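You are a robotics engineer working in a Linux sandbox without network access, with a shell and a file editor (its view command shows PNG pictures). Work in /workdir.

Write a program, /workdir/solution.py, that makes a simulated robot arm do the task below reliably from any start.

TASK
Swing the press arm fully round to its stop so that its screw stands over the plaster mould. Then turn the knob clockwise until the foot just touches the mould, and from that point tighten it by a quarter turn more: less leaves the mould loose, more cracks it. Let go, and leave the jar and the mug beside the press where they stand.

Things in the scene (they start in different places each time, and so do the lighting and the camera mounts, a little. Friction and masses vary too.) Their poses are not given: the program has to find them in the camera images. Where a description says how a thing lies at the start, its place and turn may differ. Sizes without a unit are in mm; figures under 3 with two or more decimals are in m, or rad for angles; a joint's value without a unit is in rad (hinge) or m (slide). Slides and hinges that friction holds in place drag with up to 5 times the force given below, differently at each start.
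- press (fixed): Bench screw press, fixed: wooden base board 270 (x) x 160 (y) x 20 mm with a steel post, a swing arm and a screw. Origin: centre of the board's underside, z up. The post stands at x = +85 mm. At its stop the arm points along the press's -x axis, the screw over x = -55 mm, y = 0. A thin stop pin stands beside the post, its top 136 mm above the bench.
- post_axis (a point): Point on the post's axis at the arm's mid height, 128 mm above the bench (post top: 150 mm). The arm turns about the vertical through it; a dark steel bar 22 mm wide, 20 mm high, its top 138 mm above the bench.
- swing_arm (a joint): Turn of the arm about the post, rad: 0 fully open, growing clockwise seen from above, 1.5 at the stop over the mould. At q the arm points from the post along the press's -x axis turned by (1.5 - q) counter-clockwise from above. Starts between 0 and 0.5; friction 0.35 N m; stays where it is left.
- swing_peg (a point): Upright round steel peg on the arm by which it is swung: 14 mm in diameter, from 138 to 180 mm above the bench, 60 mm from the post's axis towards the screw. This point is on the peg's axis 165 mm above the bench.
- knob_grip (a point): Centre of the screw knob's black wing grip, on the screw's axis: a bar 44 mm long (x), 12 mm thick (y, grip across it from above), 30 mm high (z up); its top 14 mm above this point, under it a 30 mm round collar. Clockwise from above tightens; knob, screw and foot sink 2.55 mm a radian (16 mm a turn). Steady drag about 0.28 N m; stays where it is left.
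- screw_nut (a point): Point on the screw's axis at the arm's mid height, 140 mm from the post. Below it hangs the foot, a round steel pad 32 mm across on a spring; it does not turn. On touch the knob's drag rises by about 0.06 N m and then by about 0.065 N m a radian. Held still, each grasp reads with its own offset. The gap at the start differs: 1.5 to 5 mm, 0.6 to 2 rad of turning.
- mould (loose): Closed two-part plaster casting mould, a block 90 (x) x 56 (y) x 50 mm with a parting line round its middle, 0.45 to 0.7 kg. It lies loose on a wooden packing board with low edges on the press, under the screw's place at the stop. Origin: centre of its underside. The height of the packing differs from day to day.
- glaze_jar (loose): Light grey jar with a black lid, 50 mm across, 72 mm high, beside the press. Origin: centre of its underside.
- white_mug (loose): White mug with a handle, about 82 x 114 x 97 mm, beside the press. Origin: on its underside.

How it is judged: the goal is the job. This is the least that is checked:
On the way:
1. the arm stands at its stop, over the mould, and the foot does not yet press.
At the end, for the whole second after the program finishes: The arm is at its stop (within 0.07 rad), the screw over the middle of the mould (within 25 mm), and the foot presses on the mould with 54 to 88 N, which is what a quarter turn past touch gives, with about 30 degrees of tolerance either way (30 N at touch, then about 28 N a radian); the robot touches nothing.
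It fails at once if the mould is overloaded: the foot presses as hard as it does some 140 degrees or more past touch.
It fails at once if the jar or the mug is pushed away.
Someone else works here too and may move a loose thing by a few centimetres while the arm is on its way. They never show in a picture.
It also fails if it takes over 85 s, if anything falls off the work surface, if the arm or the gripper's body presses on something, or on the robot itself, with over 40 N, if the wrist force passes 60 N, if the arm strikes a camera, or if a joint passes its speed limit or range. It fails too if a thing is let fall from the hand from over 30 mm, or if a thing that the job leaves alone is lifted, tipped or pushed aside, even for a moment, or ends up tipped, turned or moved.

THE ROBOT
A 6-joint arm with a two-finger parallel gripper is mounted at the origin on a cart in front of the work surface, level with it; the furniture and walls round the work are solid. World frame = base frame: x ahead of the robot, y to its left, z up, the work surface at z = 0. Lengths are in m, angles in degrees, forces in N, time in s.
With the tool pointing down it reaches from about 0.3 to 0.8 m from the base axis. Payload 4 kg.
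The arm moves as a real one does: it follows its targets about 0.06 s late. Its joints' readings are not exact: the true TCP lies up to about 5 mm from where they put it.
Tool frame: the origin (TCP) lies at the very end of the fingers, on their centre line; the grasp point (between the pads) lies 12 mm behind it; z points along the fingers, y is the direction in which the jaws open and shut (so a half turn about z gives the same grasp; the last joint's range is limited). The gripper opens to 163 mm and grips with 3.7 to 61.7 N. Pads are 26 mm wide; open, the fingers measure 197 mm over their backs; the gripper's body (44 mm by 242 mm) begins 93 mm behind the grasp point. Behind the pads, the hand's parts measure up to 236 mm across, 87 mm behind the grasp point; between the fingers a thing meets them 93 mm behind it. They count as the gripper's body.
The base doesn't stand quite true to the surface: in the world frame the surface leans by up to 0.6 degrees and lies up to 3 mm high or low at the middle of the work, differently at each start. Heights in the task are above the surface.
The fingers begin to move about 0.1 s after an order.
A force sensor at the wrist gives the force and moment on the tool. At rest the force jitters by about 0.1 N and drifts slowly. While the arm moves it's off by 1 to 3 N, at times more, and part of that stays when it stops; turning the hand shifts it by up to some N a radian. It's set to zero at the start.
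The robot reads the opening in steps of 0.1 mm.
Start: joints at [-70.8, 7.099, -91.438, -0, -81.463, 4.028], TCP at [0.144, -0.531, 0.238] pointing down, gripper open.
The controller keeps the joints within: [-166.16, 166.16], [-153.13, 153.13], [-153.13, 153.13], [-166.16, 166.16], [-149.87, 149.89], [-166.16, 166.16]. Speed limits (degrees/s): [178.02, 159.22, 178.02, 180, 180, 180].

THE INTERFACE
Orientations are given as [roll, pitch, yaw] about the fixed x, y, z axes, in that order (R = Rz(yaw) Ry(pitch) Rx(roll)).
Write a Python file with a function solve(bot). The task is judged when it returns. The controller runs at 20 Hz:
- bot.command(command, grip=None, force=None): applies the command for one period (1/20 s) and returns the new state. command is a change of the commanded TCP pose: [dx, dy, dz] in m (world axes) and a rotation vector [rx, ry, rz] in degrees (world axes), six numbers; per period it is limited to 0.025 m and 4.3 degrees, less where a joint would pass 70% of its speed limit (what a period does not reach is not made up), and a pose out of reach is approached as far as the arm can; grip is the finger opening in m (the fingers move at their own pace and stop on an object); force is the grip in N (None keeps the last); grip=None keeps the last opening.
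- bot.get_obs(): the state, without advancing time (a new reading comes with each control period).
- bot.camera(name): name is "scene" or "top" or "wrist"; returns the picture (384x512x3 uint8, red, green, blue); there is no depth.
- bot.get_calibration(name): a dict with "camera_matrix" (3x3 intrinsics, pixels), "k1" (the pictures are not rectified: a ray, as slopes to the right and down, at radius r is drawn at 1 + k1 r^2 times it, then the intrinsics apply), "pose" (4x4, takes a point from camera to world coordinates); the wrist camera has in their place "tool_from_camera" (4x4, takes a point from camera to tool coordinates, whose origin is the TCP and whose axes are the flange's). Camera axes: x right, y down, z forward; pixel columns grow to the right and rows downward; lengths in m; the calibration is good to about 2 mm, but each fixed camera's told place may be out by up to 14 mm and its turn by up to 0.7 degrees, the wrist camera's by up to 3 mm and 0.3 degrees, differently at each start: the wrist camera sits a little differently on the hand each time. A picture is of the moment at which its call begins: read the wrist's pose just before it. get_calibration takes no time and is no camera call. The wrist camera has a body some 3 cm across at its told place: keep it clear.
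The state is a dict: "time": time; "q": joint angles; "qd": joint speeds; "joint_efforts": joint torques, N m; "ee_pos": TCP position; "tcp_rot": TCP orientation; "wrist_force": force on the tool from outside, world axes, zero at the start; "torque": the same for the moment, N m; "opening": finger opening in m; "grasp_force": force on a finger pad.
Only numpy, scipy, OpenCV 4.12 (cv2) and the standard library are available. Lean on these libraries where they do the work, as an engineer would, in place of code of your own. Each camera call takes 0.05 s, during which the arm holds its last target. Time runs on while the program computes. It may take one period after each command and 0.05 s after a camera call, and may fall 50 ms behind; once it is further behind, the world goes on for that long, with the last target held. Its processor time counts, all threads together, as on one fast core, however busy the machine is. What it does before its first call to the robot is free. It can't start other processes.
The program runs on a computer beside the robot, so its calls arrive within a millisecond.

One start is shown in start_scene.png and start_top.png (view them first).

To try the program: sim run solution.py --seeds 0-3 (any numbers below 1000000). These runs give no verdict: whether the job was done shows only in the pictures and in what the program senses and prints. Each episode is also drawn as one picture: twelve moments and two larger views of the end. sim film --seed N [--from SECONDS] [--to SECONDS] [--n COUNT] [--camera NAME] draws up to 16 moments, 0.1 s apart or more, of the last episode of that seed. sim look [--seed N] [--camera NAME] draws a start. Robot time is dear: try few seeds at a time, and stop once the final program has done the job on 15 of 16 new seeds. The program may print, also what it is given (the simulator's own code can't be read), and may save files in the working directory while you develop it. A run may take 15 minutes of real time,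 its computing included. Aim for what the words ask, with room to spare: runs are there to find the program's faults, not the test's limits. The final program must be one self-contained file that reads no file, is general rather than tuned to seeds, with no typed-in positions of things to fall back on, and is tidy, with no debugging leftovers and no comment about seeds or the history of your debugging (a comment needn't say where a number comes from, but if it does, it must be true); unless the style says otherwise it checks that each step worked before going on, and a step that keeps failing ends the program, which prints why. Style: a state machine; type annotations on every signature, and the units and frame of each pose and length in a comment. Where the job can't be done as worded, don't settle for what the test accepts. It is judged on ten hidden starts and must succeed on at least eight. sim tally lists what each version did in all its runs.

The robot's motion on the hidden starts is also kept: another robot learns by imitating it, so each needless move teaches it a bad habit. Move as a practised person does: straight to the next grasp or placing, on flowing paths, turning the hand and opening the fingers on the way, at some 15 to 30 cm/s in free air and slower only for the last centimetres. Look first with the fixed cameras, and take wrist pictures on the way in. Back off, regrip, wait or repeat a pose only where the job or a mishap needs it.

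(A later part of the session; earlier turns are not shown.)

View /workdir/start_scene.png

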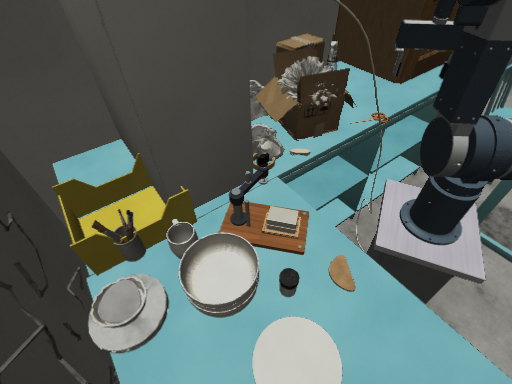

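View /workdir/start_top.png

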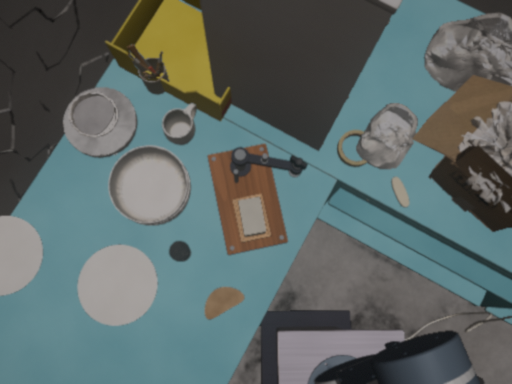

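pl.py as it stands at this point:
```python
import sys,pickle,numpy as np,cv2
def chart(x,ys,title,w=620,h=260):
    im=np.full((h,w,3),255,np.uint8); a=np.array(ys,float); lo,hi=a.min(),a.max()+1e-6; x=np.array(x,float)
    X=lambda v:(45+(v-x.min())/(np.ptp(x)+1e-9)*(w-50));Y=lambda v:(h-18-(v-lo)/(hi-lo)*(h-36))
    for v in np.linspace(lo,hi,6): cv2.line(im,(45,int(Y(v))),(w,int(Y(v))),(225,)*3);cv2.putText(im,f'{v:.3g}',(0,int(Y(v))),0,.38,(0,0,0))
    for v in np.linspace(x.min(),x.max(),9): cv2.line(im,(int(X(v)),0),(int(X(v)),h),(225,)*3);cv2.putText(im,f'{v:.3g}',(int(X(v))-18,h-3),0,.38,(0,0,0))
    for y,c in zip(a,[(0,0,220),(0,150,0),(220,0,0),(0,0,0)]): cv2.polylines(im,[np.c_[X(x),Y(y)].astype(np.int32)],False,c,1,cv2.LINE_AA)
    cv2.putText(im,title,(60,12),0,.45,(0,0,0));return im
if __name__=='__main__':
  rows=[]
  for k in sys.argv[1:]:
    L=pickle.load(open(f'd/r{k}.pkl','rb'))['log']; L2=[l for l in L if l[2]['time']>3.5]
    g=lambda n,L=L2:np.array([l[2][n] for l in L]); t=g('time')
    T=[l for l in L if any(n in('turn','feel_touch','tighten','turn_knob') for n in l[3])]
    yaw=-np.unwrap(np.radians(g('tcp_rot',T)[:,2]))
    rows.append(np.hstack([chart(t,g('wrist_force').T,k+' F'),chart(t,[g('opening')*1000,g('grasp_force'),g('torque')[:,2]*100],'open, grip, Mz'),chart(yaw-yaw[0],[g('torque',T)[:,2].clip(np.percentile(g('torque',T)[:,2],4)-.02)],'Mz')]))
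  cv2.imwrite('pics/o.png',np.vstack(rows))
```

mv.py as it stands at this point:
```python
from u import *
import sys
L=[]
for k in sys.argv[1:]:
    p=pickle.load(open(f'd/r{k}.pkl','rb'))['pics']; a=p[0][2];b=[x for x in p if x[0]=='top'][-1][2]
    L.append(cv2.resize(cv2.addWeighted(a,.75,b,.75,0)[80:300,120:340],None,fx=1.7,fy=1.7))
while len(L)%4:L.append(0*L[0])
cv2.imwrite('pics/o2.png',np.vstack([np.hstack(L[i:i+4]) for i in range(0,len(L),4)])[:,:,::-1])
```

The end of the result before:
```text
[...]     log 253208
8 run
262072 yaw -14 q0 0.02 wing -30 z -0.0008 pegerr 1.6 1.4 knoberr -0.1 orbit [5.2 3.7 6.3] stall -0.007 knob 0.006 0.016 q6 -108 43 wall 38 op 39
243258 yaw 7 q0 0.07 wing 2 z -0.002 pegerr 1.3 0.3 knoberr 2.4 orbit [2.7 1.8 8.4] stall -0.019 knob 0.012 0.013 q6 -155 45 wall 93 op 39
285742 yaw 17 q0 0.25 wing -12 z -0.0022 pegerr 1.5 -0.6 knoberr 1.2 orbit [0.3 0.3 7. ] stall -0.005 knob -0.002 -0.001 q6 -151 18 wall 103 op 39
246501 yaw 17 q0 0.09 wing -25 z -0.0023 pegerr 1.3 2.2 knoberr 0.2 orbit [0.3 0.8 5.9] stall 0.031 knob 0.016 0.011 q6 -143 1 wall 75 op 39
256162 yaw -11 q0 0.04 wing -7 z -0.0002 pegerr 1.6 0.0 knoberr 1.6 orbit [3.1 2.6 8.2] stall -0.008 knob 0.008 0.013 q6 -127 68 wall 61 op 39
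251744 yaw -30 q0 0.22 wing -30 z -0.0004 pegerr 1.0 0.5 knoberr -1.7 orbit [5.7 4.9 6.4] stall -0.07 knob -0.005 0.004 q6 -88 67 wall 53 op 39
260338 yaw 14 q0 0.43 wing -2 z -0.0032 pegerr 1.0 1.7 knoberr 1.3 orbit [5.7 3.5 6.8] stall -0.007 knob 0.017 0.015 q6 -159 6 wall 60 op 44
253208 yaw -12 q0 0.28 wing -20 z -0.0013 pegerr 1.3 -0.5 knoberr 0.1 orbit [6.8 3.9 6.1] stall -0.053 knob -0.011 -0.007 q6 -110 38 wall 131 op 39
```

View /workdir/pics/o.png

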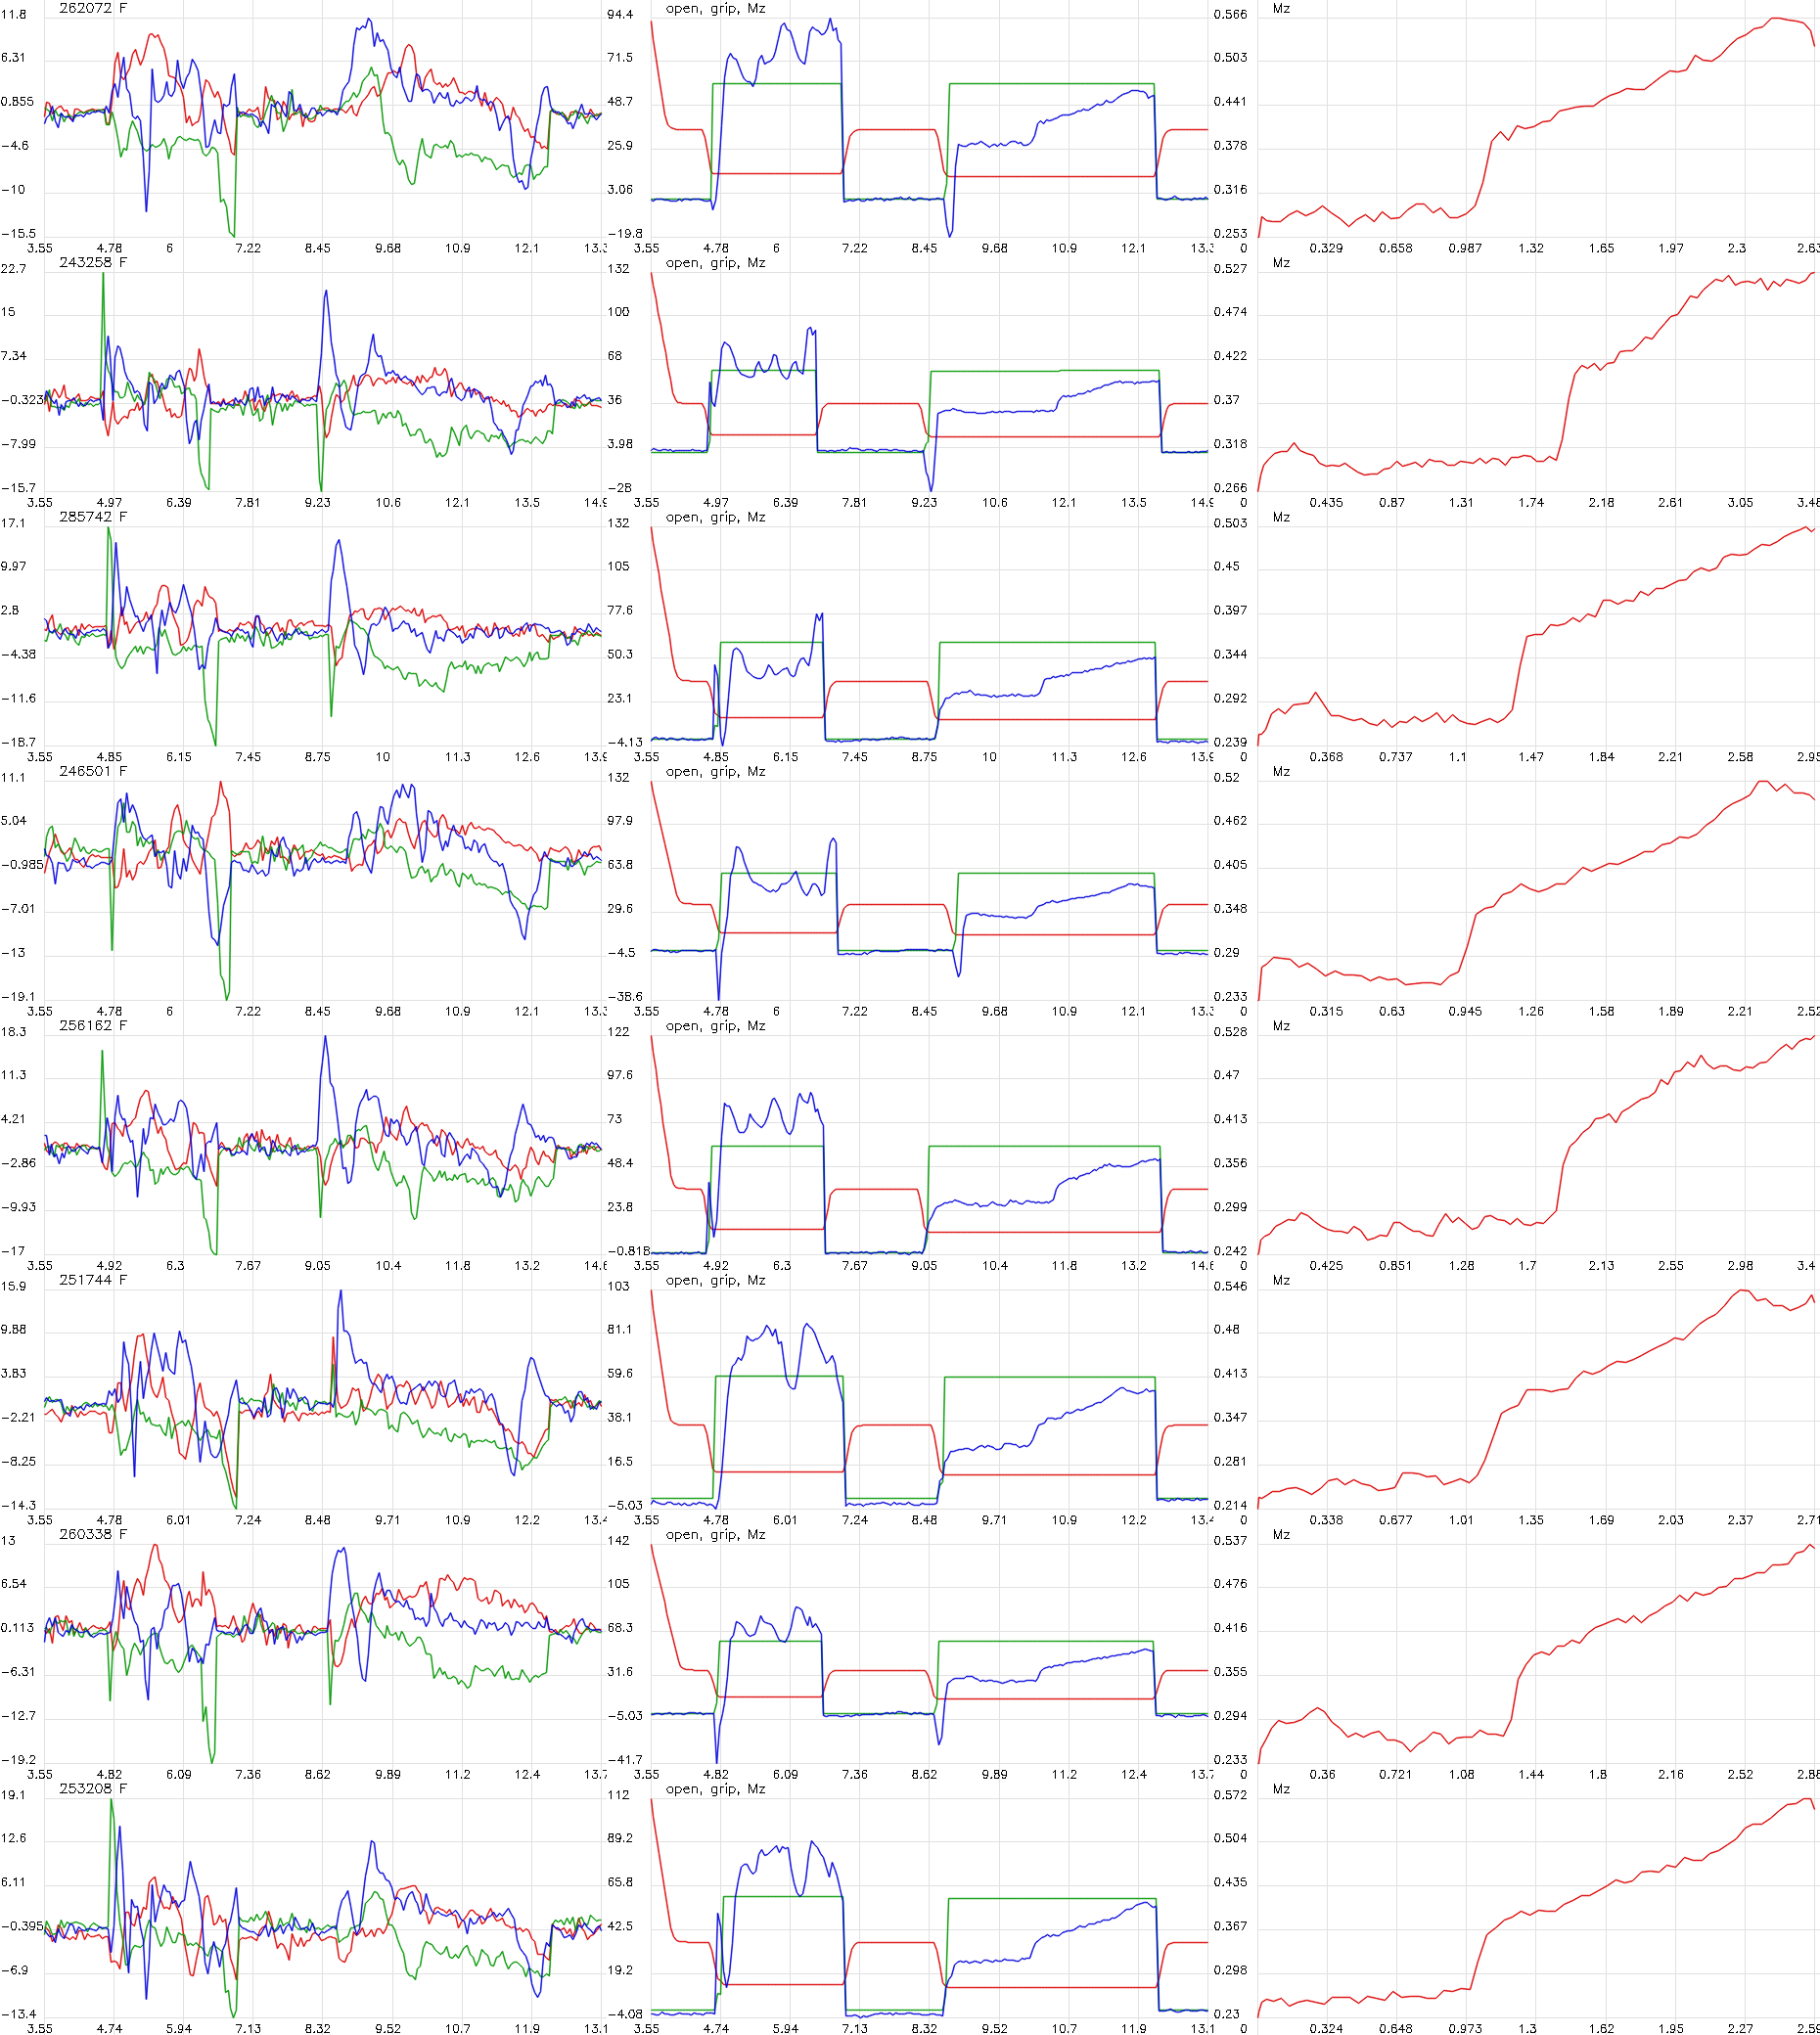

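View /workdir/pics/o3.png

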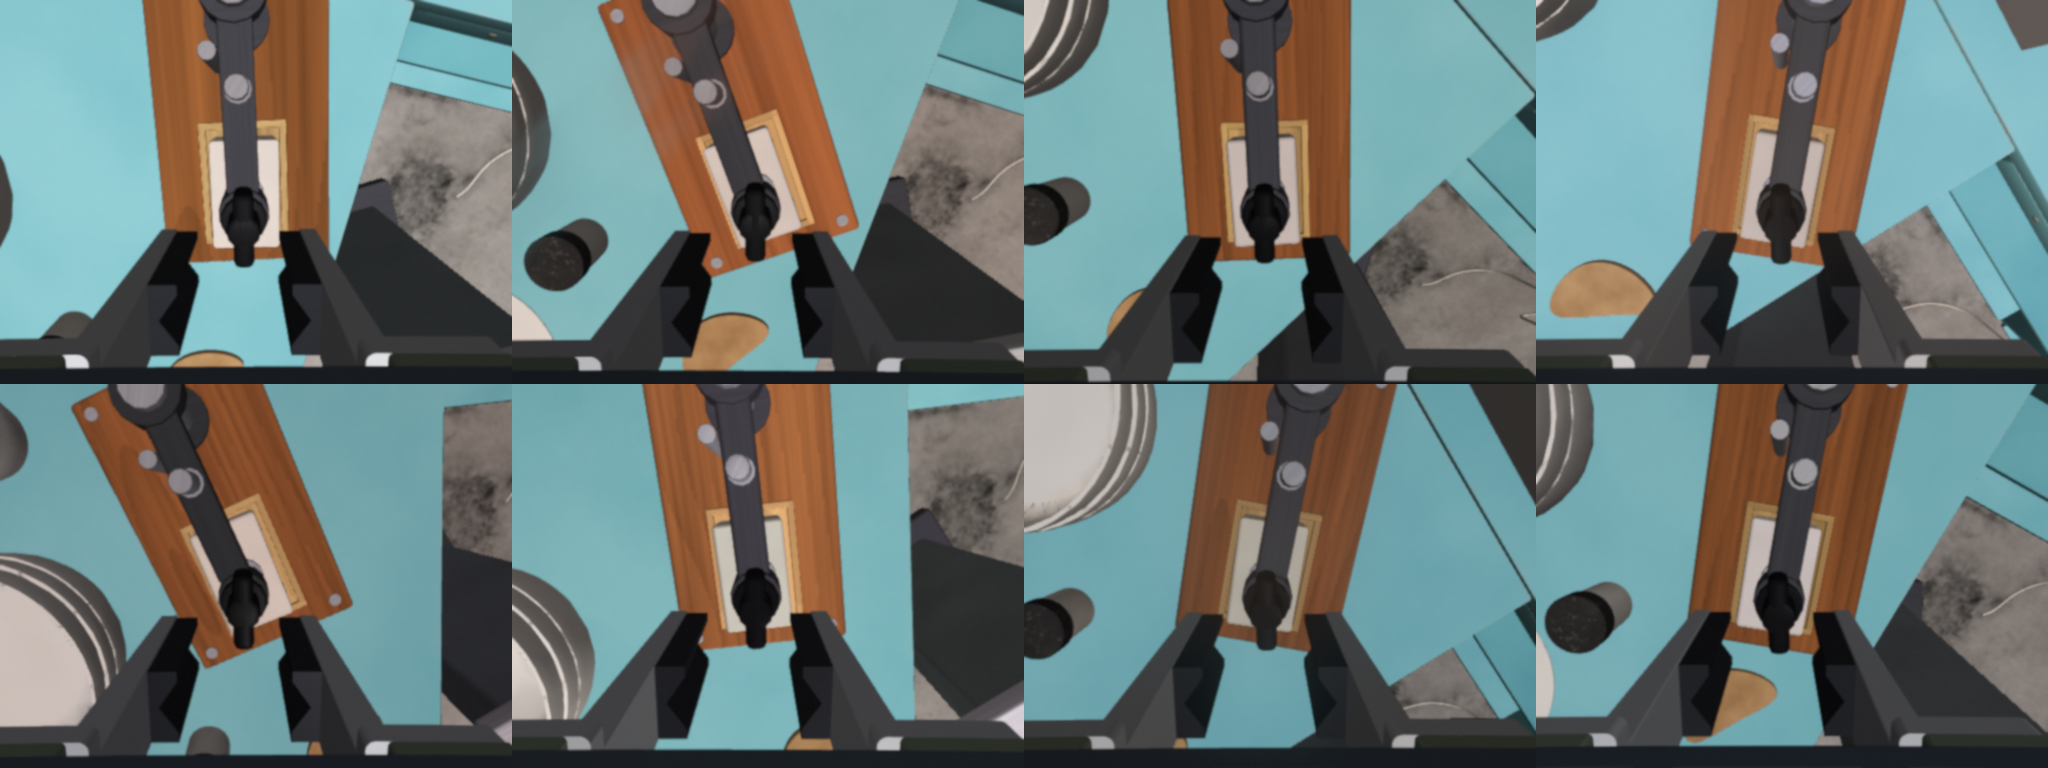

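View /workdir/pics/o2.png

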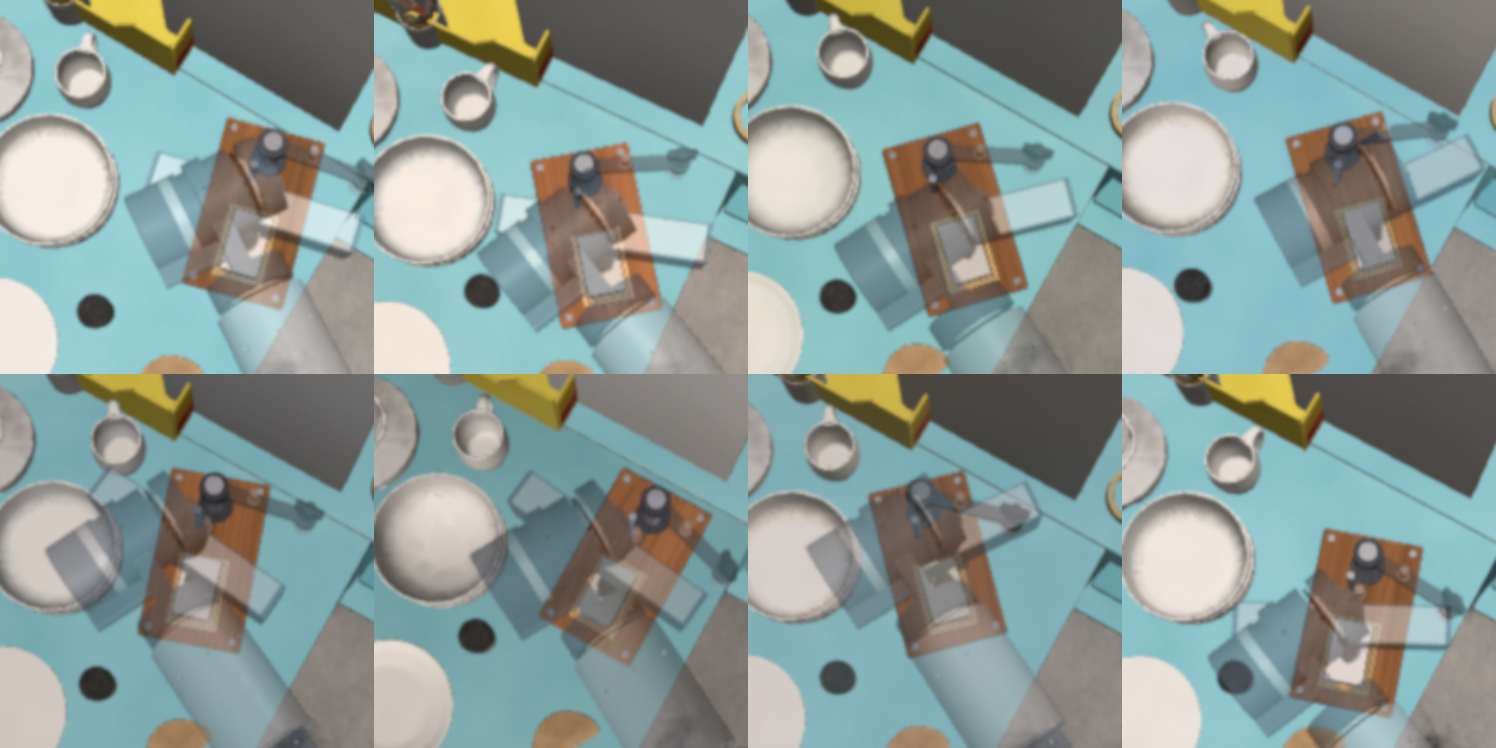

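```bash
cd /workdir; sim run dbg.py --seeds 208-215 | tee out.txt | grep -v drawn;  K=$(grep -oP 'log \K\d+' out.txt); python3 an.py $K; python3 pl.py $K; python3 mv.py $K; sim run solution.py --seeds 208
```

View /workdir/pics/o.png

View /workdir/pics/o3.png

View /workdir/pics/o2.png

```text
seed 208: ran (15.5 s)
  peaks (forces smoothed over 0.04 s; joint_speed as a share of its limit): {'wrist_N': 20.39, 'joint_speed': 0.47}
  printed:
    Done: the foot touched after 69 degrees and the knob was turned 90 degrees more.
    log 294132
seed 209: ran (15.1 s, 0.05 s of it while the program computed)
  peaks (forces smoothed over 0.04 s; joint_speed as a share of its limit): {'wrist_N': 18.36, 'joint_speed': 0.46}
  printed:
    Done: the foot touched after 72 degrees and the knob was turned 90 degrees more.
    log 265890
seed 210: ran (14.85 s)
  peaks (forces smoothed over 0.04 s; joint_speed as a share of its limit): {'wrist_N': 20.83, 'joint_speed': 0.43}
  printed:
    Done: the foot touched after 84 degrees and the knob was turned 90 degrees more.
    log 256029
seed 211: ran (15.4 s)
  peaks (forces smoothed over 0.04 s; joint_speed as a share of its limit): {'wrist_N': 19.9, 'joint_speed': 0.46}
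  printed:
    Done: the foot touched after 88 degrees and the knob was turned 90 degrees more.
    log 268290
seed 212: ran (14.4 s)
  peaks (forces smoothed over 0.04 s; joint_speed as a share of its limit): {'wrist_N': 22.12, 'joint_speed': 0.47}
  printed:
    Done: the foot touched after 53 degrees and the knob was turned 90 degrees more.
    log 239346
seed 213: ran (14.8 s)
  peaks (forces smoothed over 0.04 s; joint_speed as a share of its limit): {'wrist_N': 16.17, 'joint_speed': 0.46}
  printed:
    Done: the foot touched after 66 degrees and the knob was turned 90 degrees more.
    log 260354
seed 214: ran (14.15 s)
  peaks (forces smoothed over 0.04 s; joint_speed as a share of its limit): {'wrist_N': 20.26, 'joint_speed': 0.48}
  printed:
    Done: the foot touched after 49 degrees and the knob was turned 90 degrees more.
    log 254426
seed 215: ran (15.15 s)
  peaks (forces smoothed over 0.04 s; joint_speed as a share of its limit): {'wrist_N': 18.74, 'joint_speed': 0.47}
  printed:
    Done: the foot touched after 69 degrees and the knob was turned 90 degrees more.
    log 285732
8 run
294132 yaw 3 q0 0.0 wing -8 z 0.0009 pegerr 1.5 2.9 knoberr 1.8 orbit [5.5 2.7 6.5] stall 0.015 knob 0.029 0.028 q6 -132 26 wall 101 op 44
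265890 yaw -21 q0 0.01 wing -10 z -0.0004 pegerr 1.4 0.9 knoberr 1.0 orbit [3.  2.2 6.6] stall 0.014 knob 0.012 0.015 q6 -112 48 wall 101 op 39
256029 yaw 1 q0 0.41 wing -27 z -0.004 pegerr 1.0 3.6 knoberr 1.3 orbit [2.  1.8 7.1] stall 0.075 knob 0.03 0.038 q6 -120 52 wall 64 op 44
268290 yaw 0 q0 0.17 wing -22 z -0.0013 pegerr 1.5 1.1 knoberr 2.0 orbit [6.7 4.5 7.4] stall -0.004 knob 0.02 0.037 q6 -119 57 wall 97 op 44
239346 yaw 5 q0 0.29 wing -18 z 0.0 pegerr 1.0 1.5 knoberr 2.8 orbit [5.6 2.6 5.9] stall 0.087 knob 0.025 0.026 q6 -131 12 wall 114 op 44
260354 yaw -18 q0 0.14 wing -13 z -0.0003 pegerr 1.0 1.5 knoberr -0.0 orbit [1.5 0.8 6.4] stall 0.008 knob 0.006 0.005 q6 -122 33 wall 35 op 39
254426 yaw 14 q0 0.46 wing -25 z 0.0008 pegerr 1.7 2.0 knoberr 1.7 orbit [5.2 2.8 5.6] stall 0.006 knob 0.018 0.018 q6 -138 -1 wall 108 op 39
285732 yaw -23 q0 0.07 wing -7 z -0.0037 pegerr 1.3 1.0 knoberr 1.6 orbit [2.7 2.  6.5] stall 0.011 knob 0.017 0.017 q6 -119 39 wall 47 op 39
seed 208: ran (15.35 s)
  peaks (forces smoothed over 0.04 s; joint_speed as a share of its limit): {'wrist_N': 20.39, 'joint_speed': 0.47}
  printed:
    Done: the foot touched after 69 degrees and the knob was turned 90 degrees more.
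seed 208 drawn, picture: /workdir/pics/film_72_208.png
1 run
```

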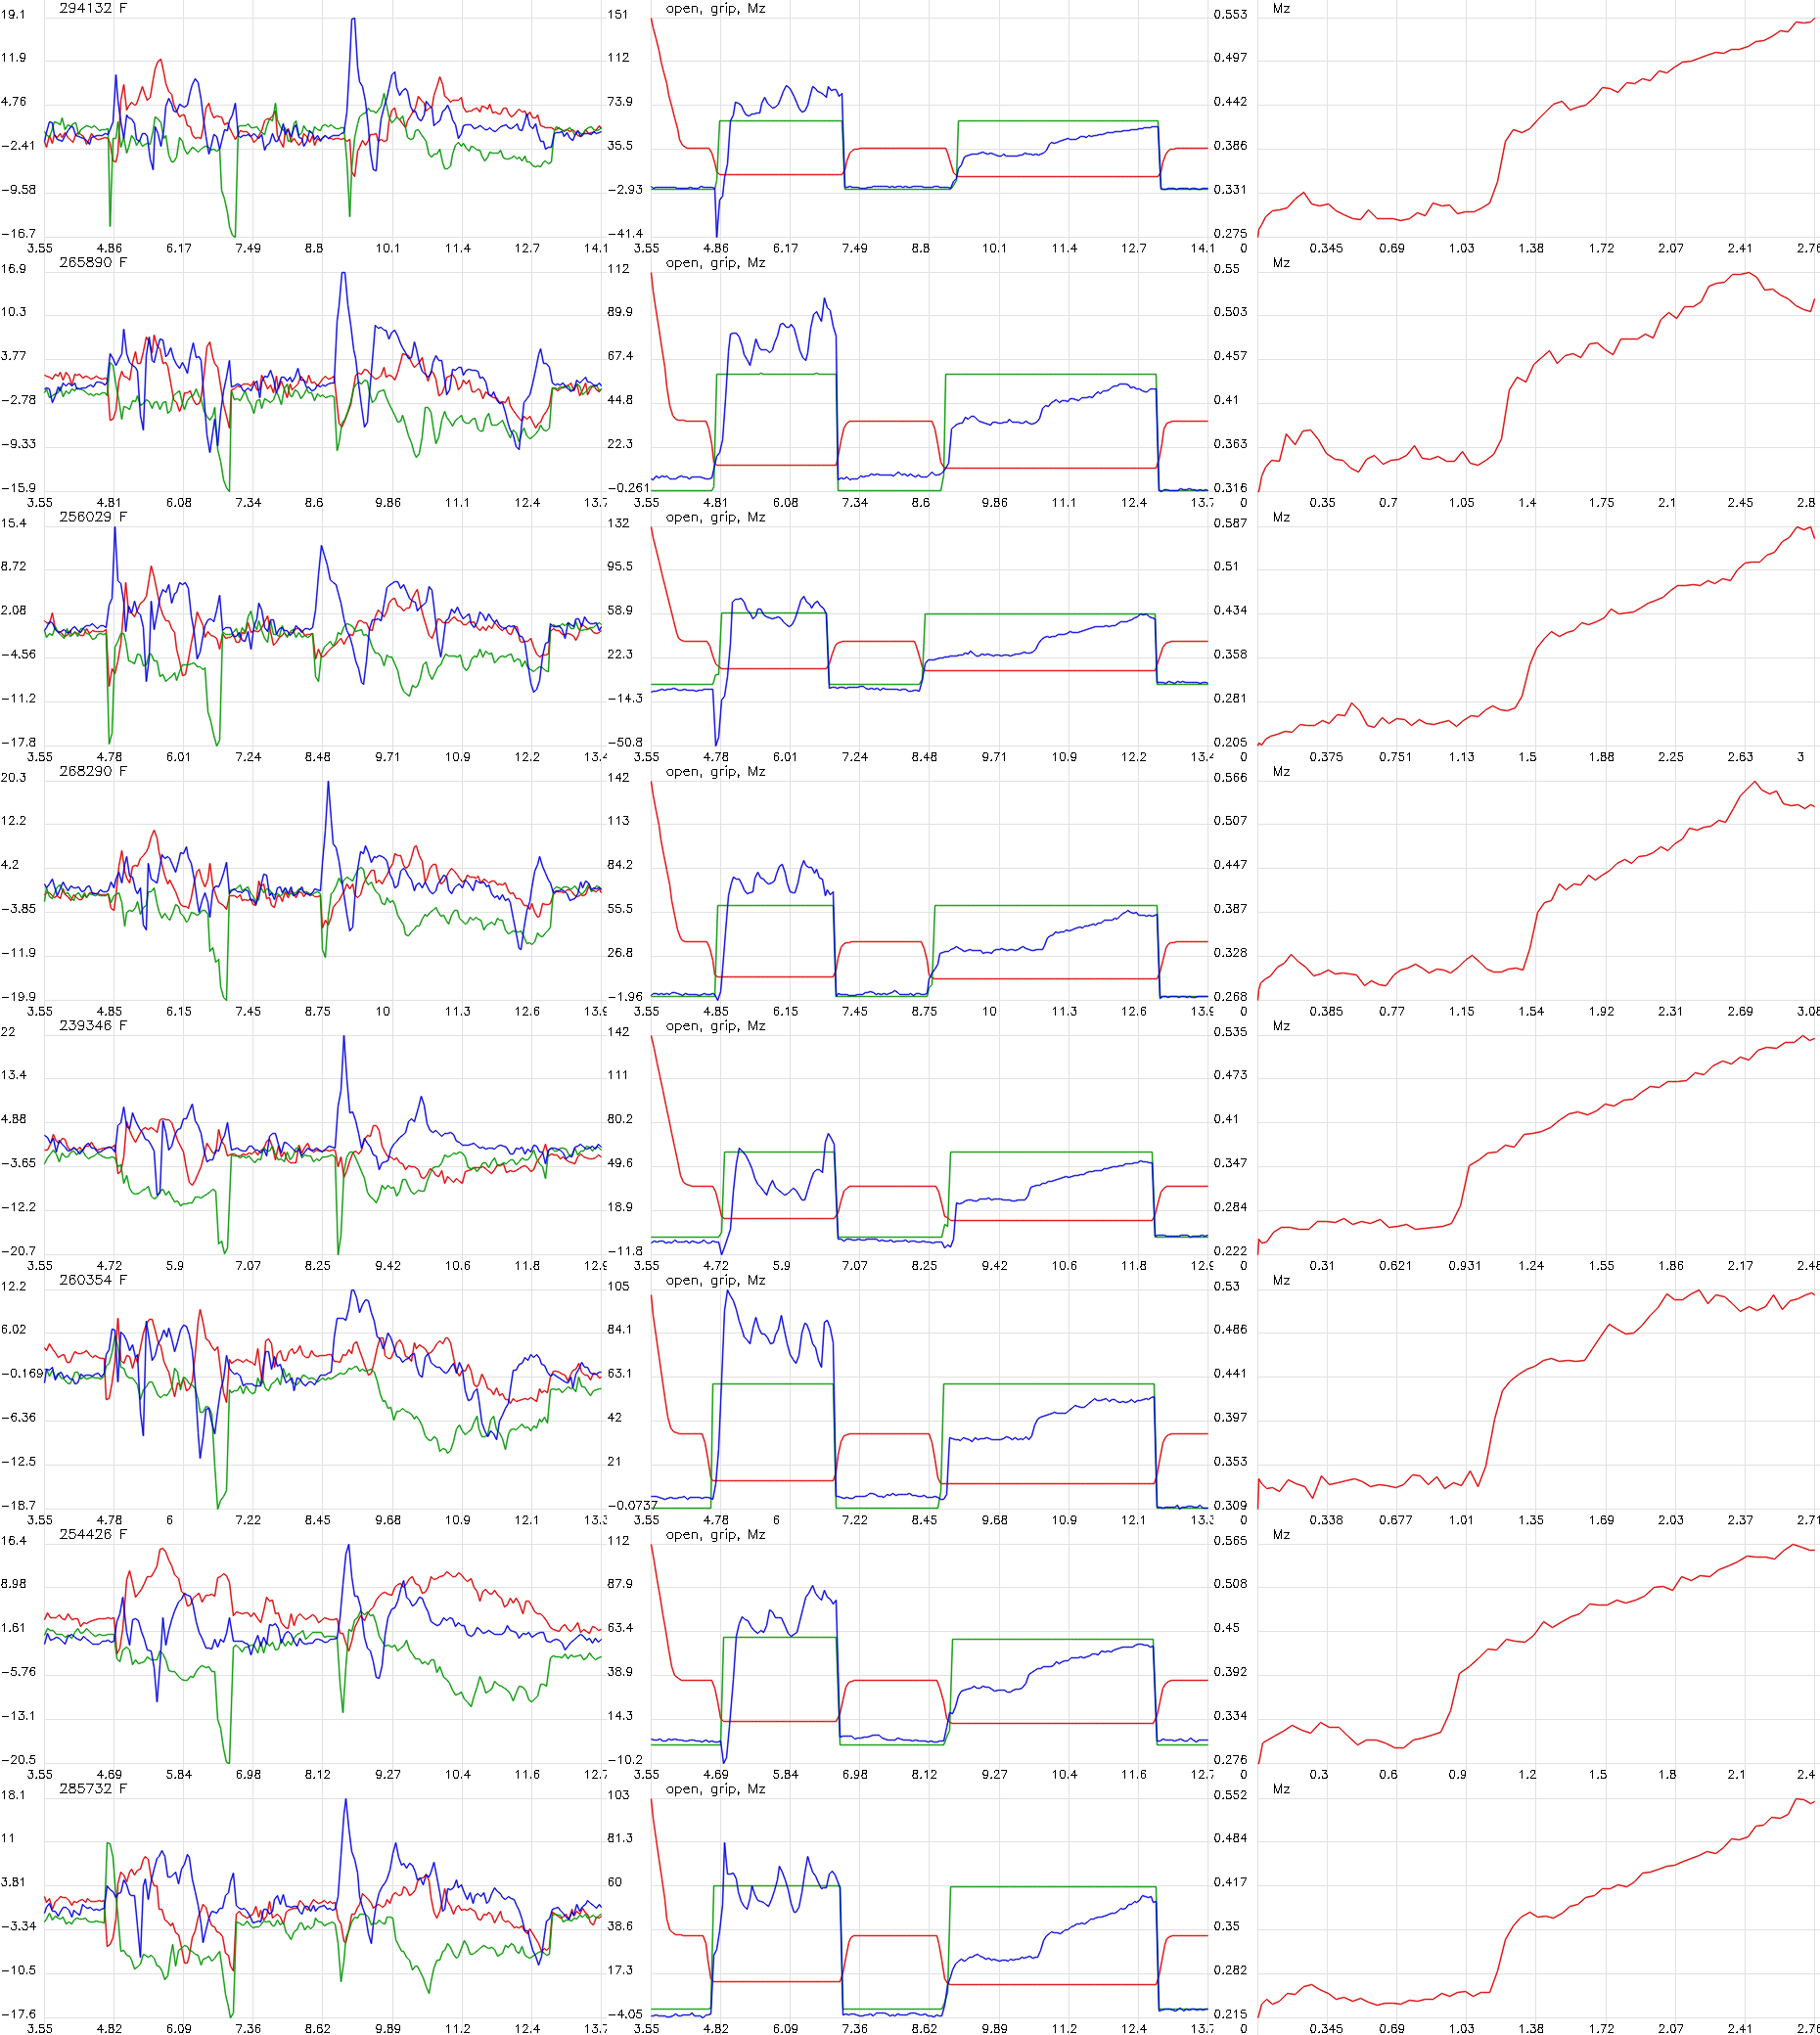

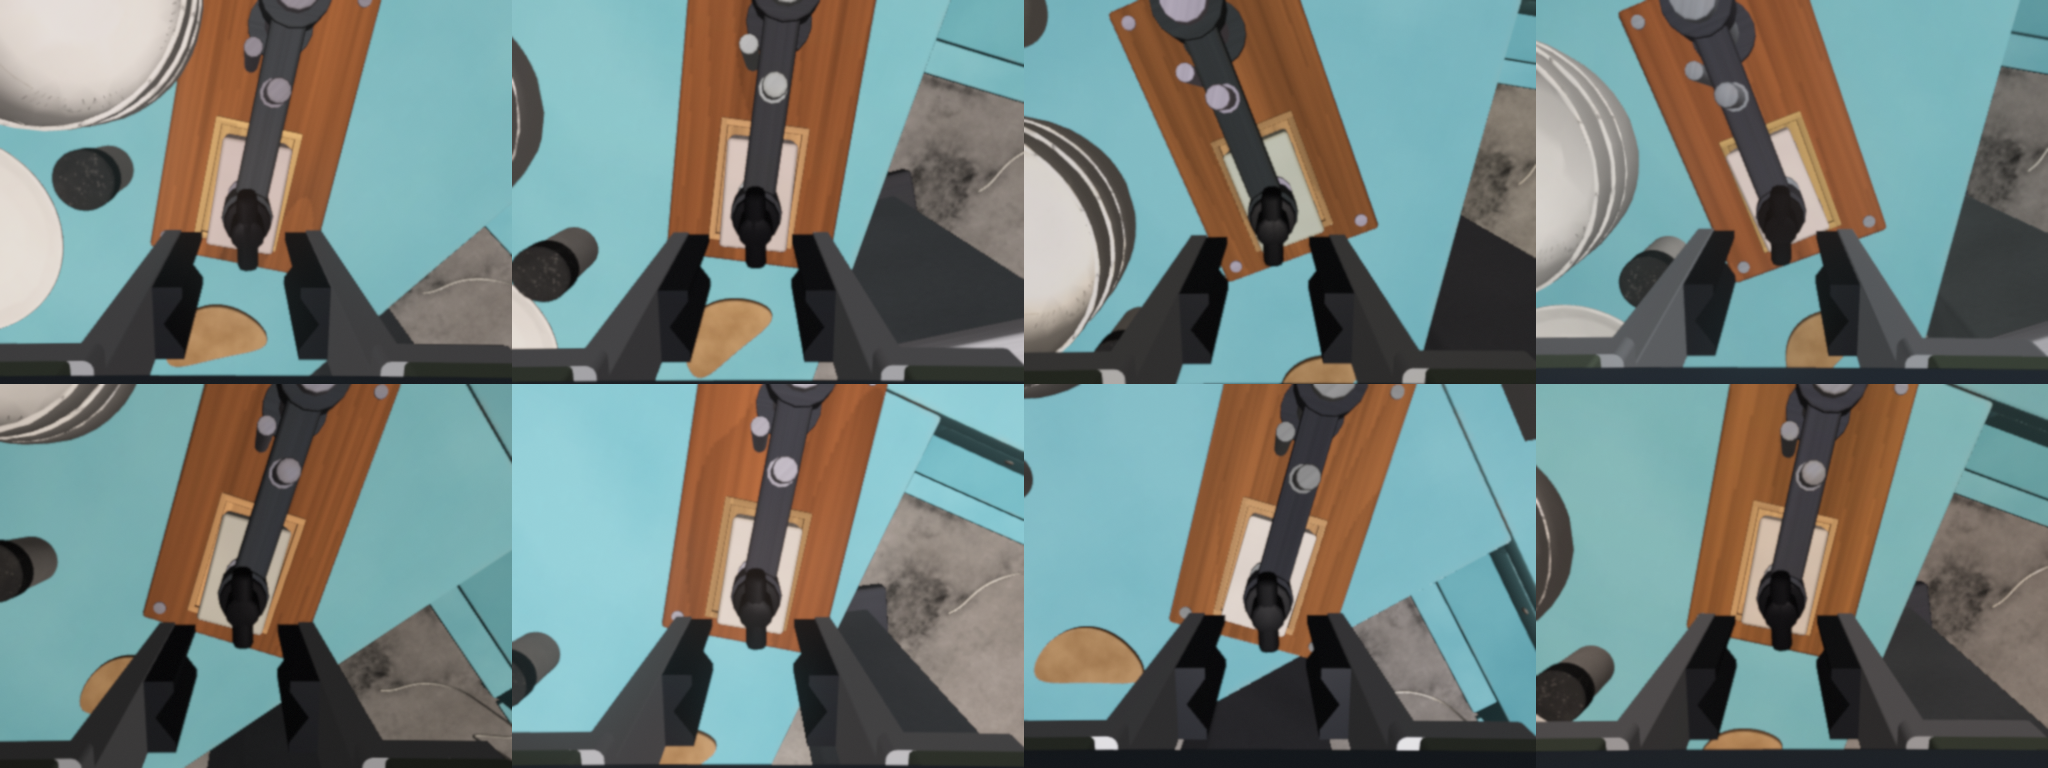

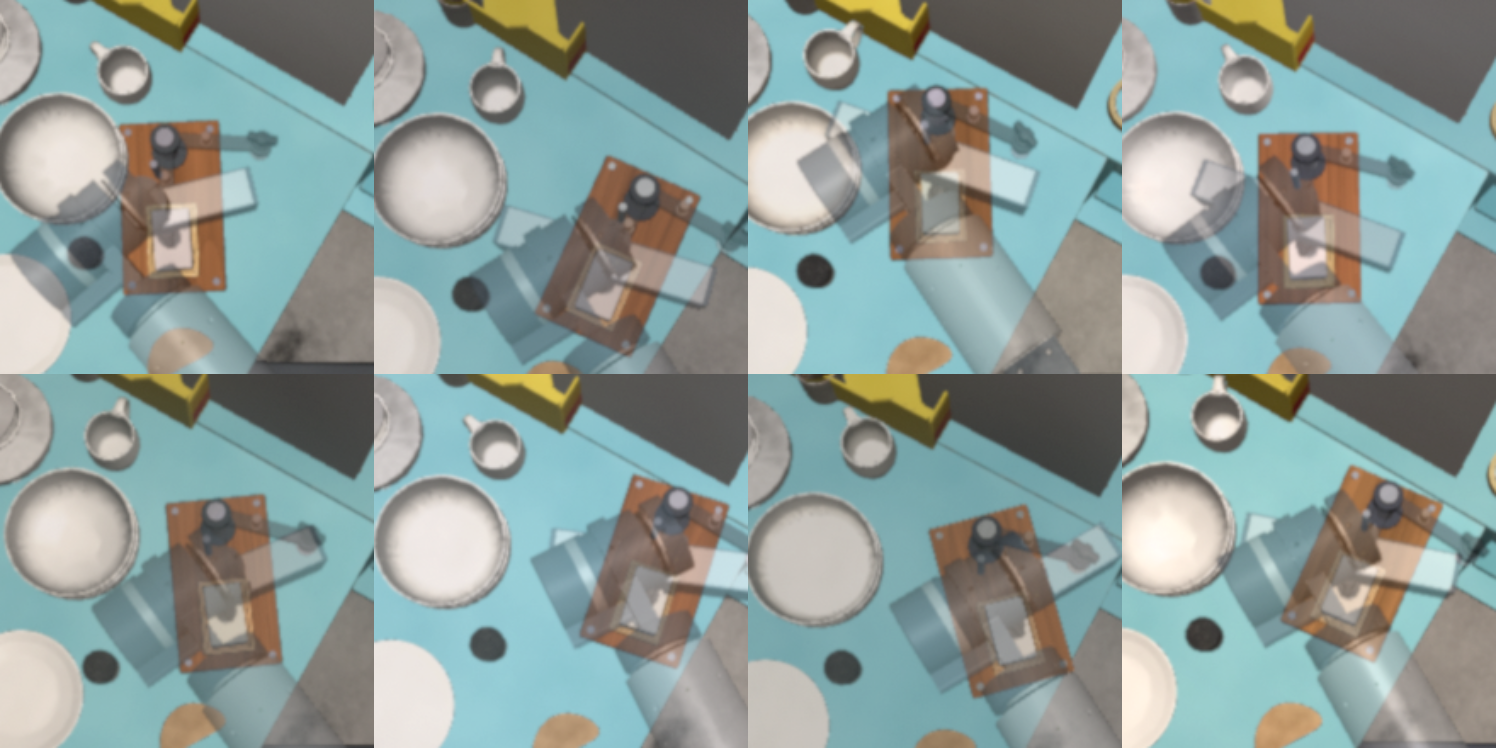

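```bash
cd /workdir; mkdir -p dev; for f in *.py *.txt; do [ $f = solution.py ] || mv $f dev/; done; mv d dev/; rm -rf __pycache__; grep -nE "print|open\(|seed|DBG" solution.py; python3 - <<'E'
import ast
t=ast.parse(open('solution.py').read())
print([n.name for n in ast.walk(t) if isinstance(n,ast.FunctionDef) and (n.returns is None or any(a.annotation is None and a.arg!='self' for a in n.args.args))])
E
head -c $(stat -c%s solution.py) dev/dbg.py | cmp - solution.py && echo same-as-tested; ls
```

```text
680:        print(f"Done: the foot touched after {np.degrees(self.touch):.0f} degrees and the knob "
697:        print(f"{'Stopped' if giving_up else 'Trying again'}: in {state.name}, {error}.")
722:        print(f"Stopped while recovering: {error}.")
[]
same-as-tested
dev
pics
solution.py
start_scene.png
start_top.png
```

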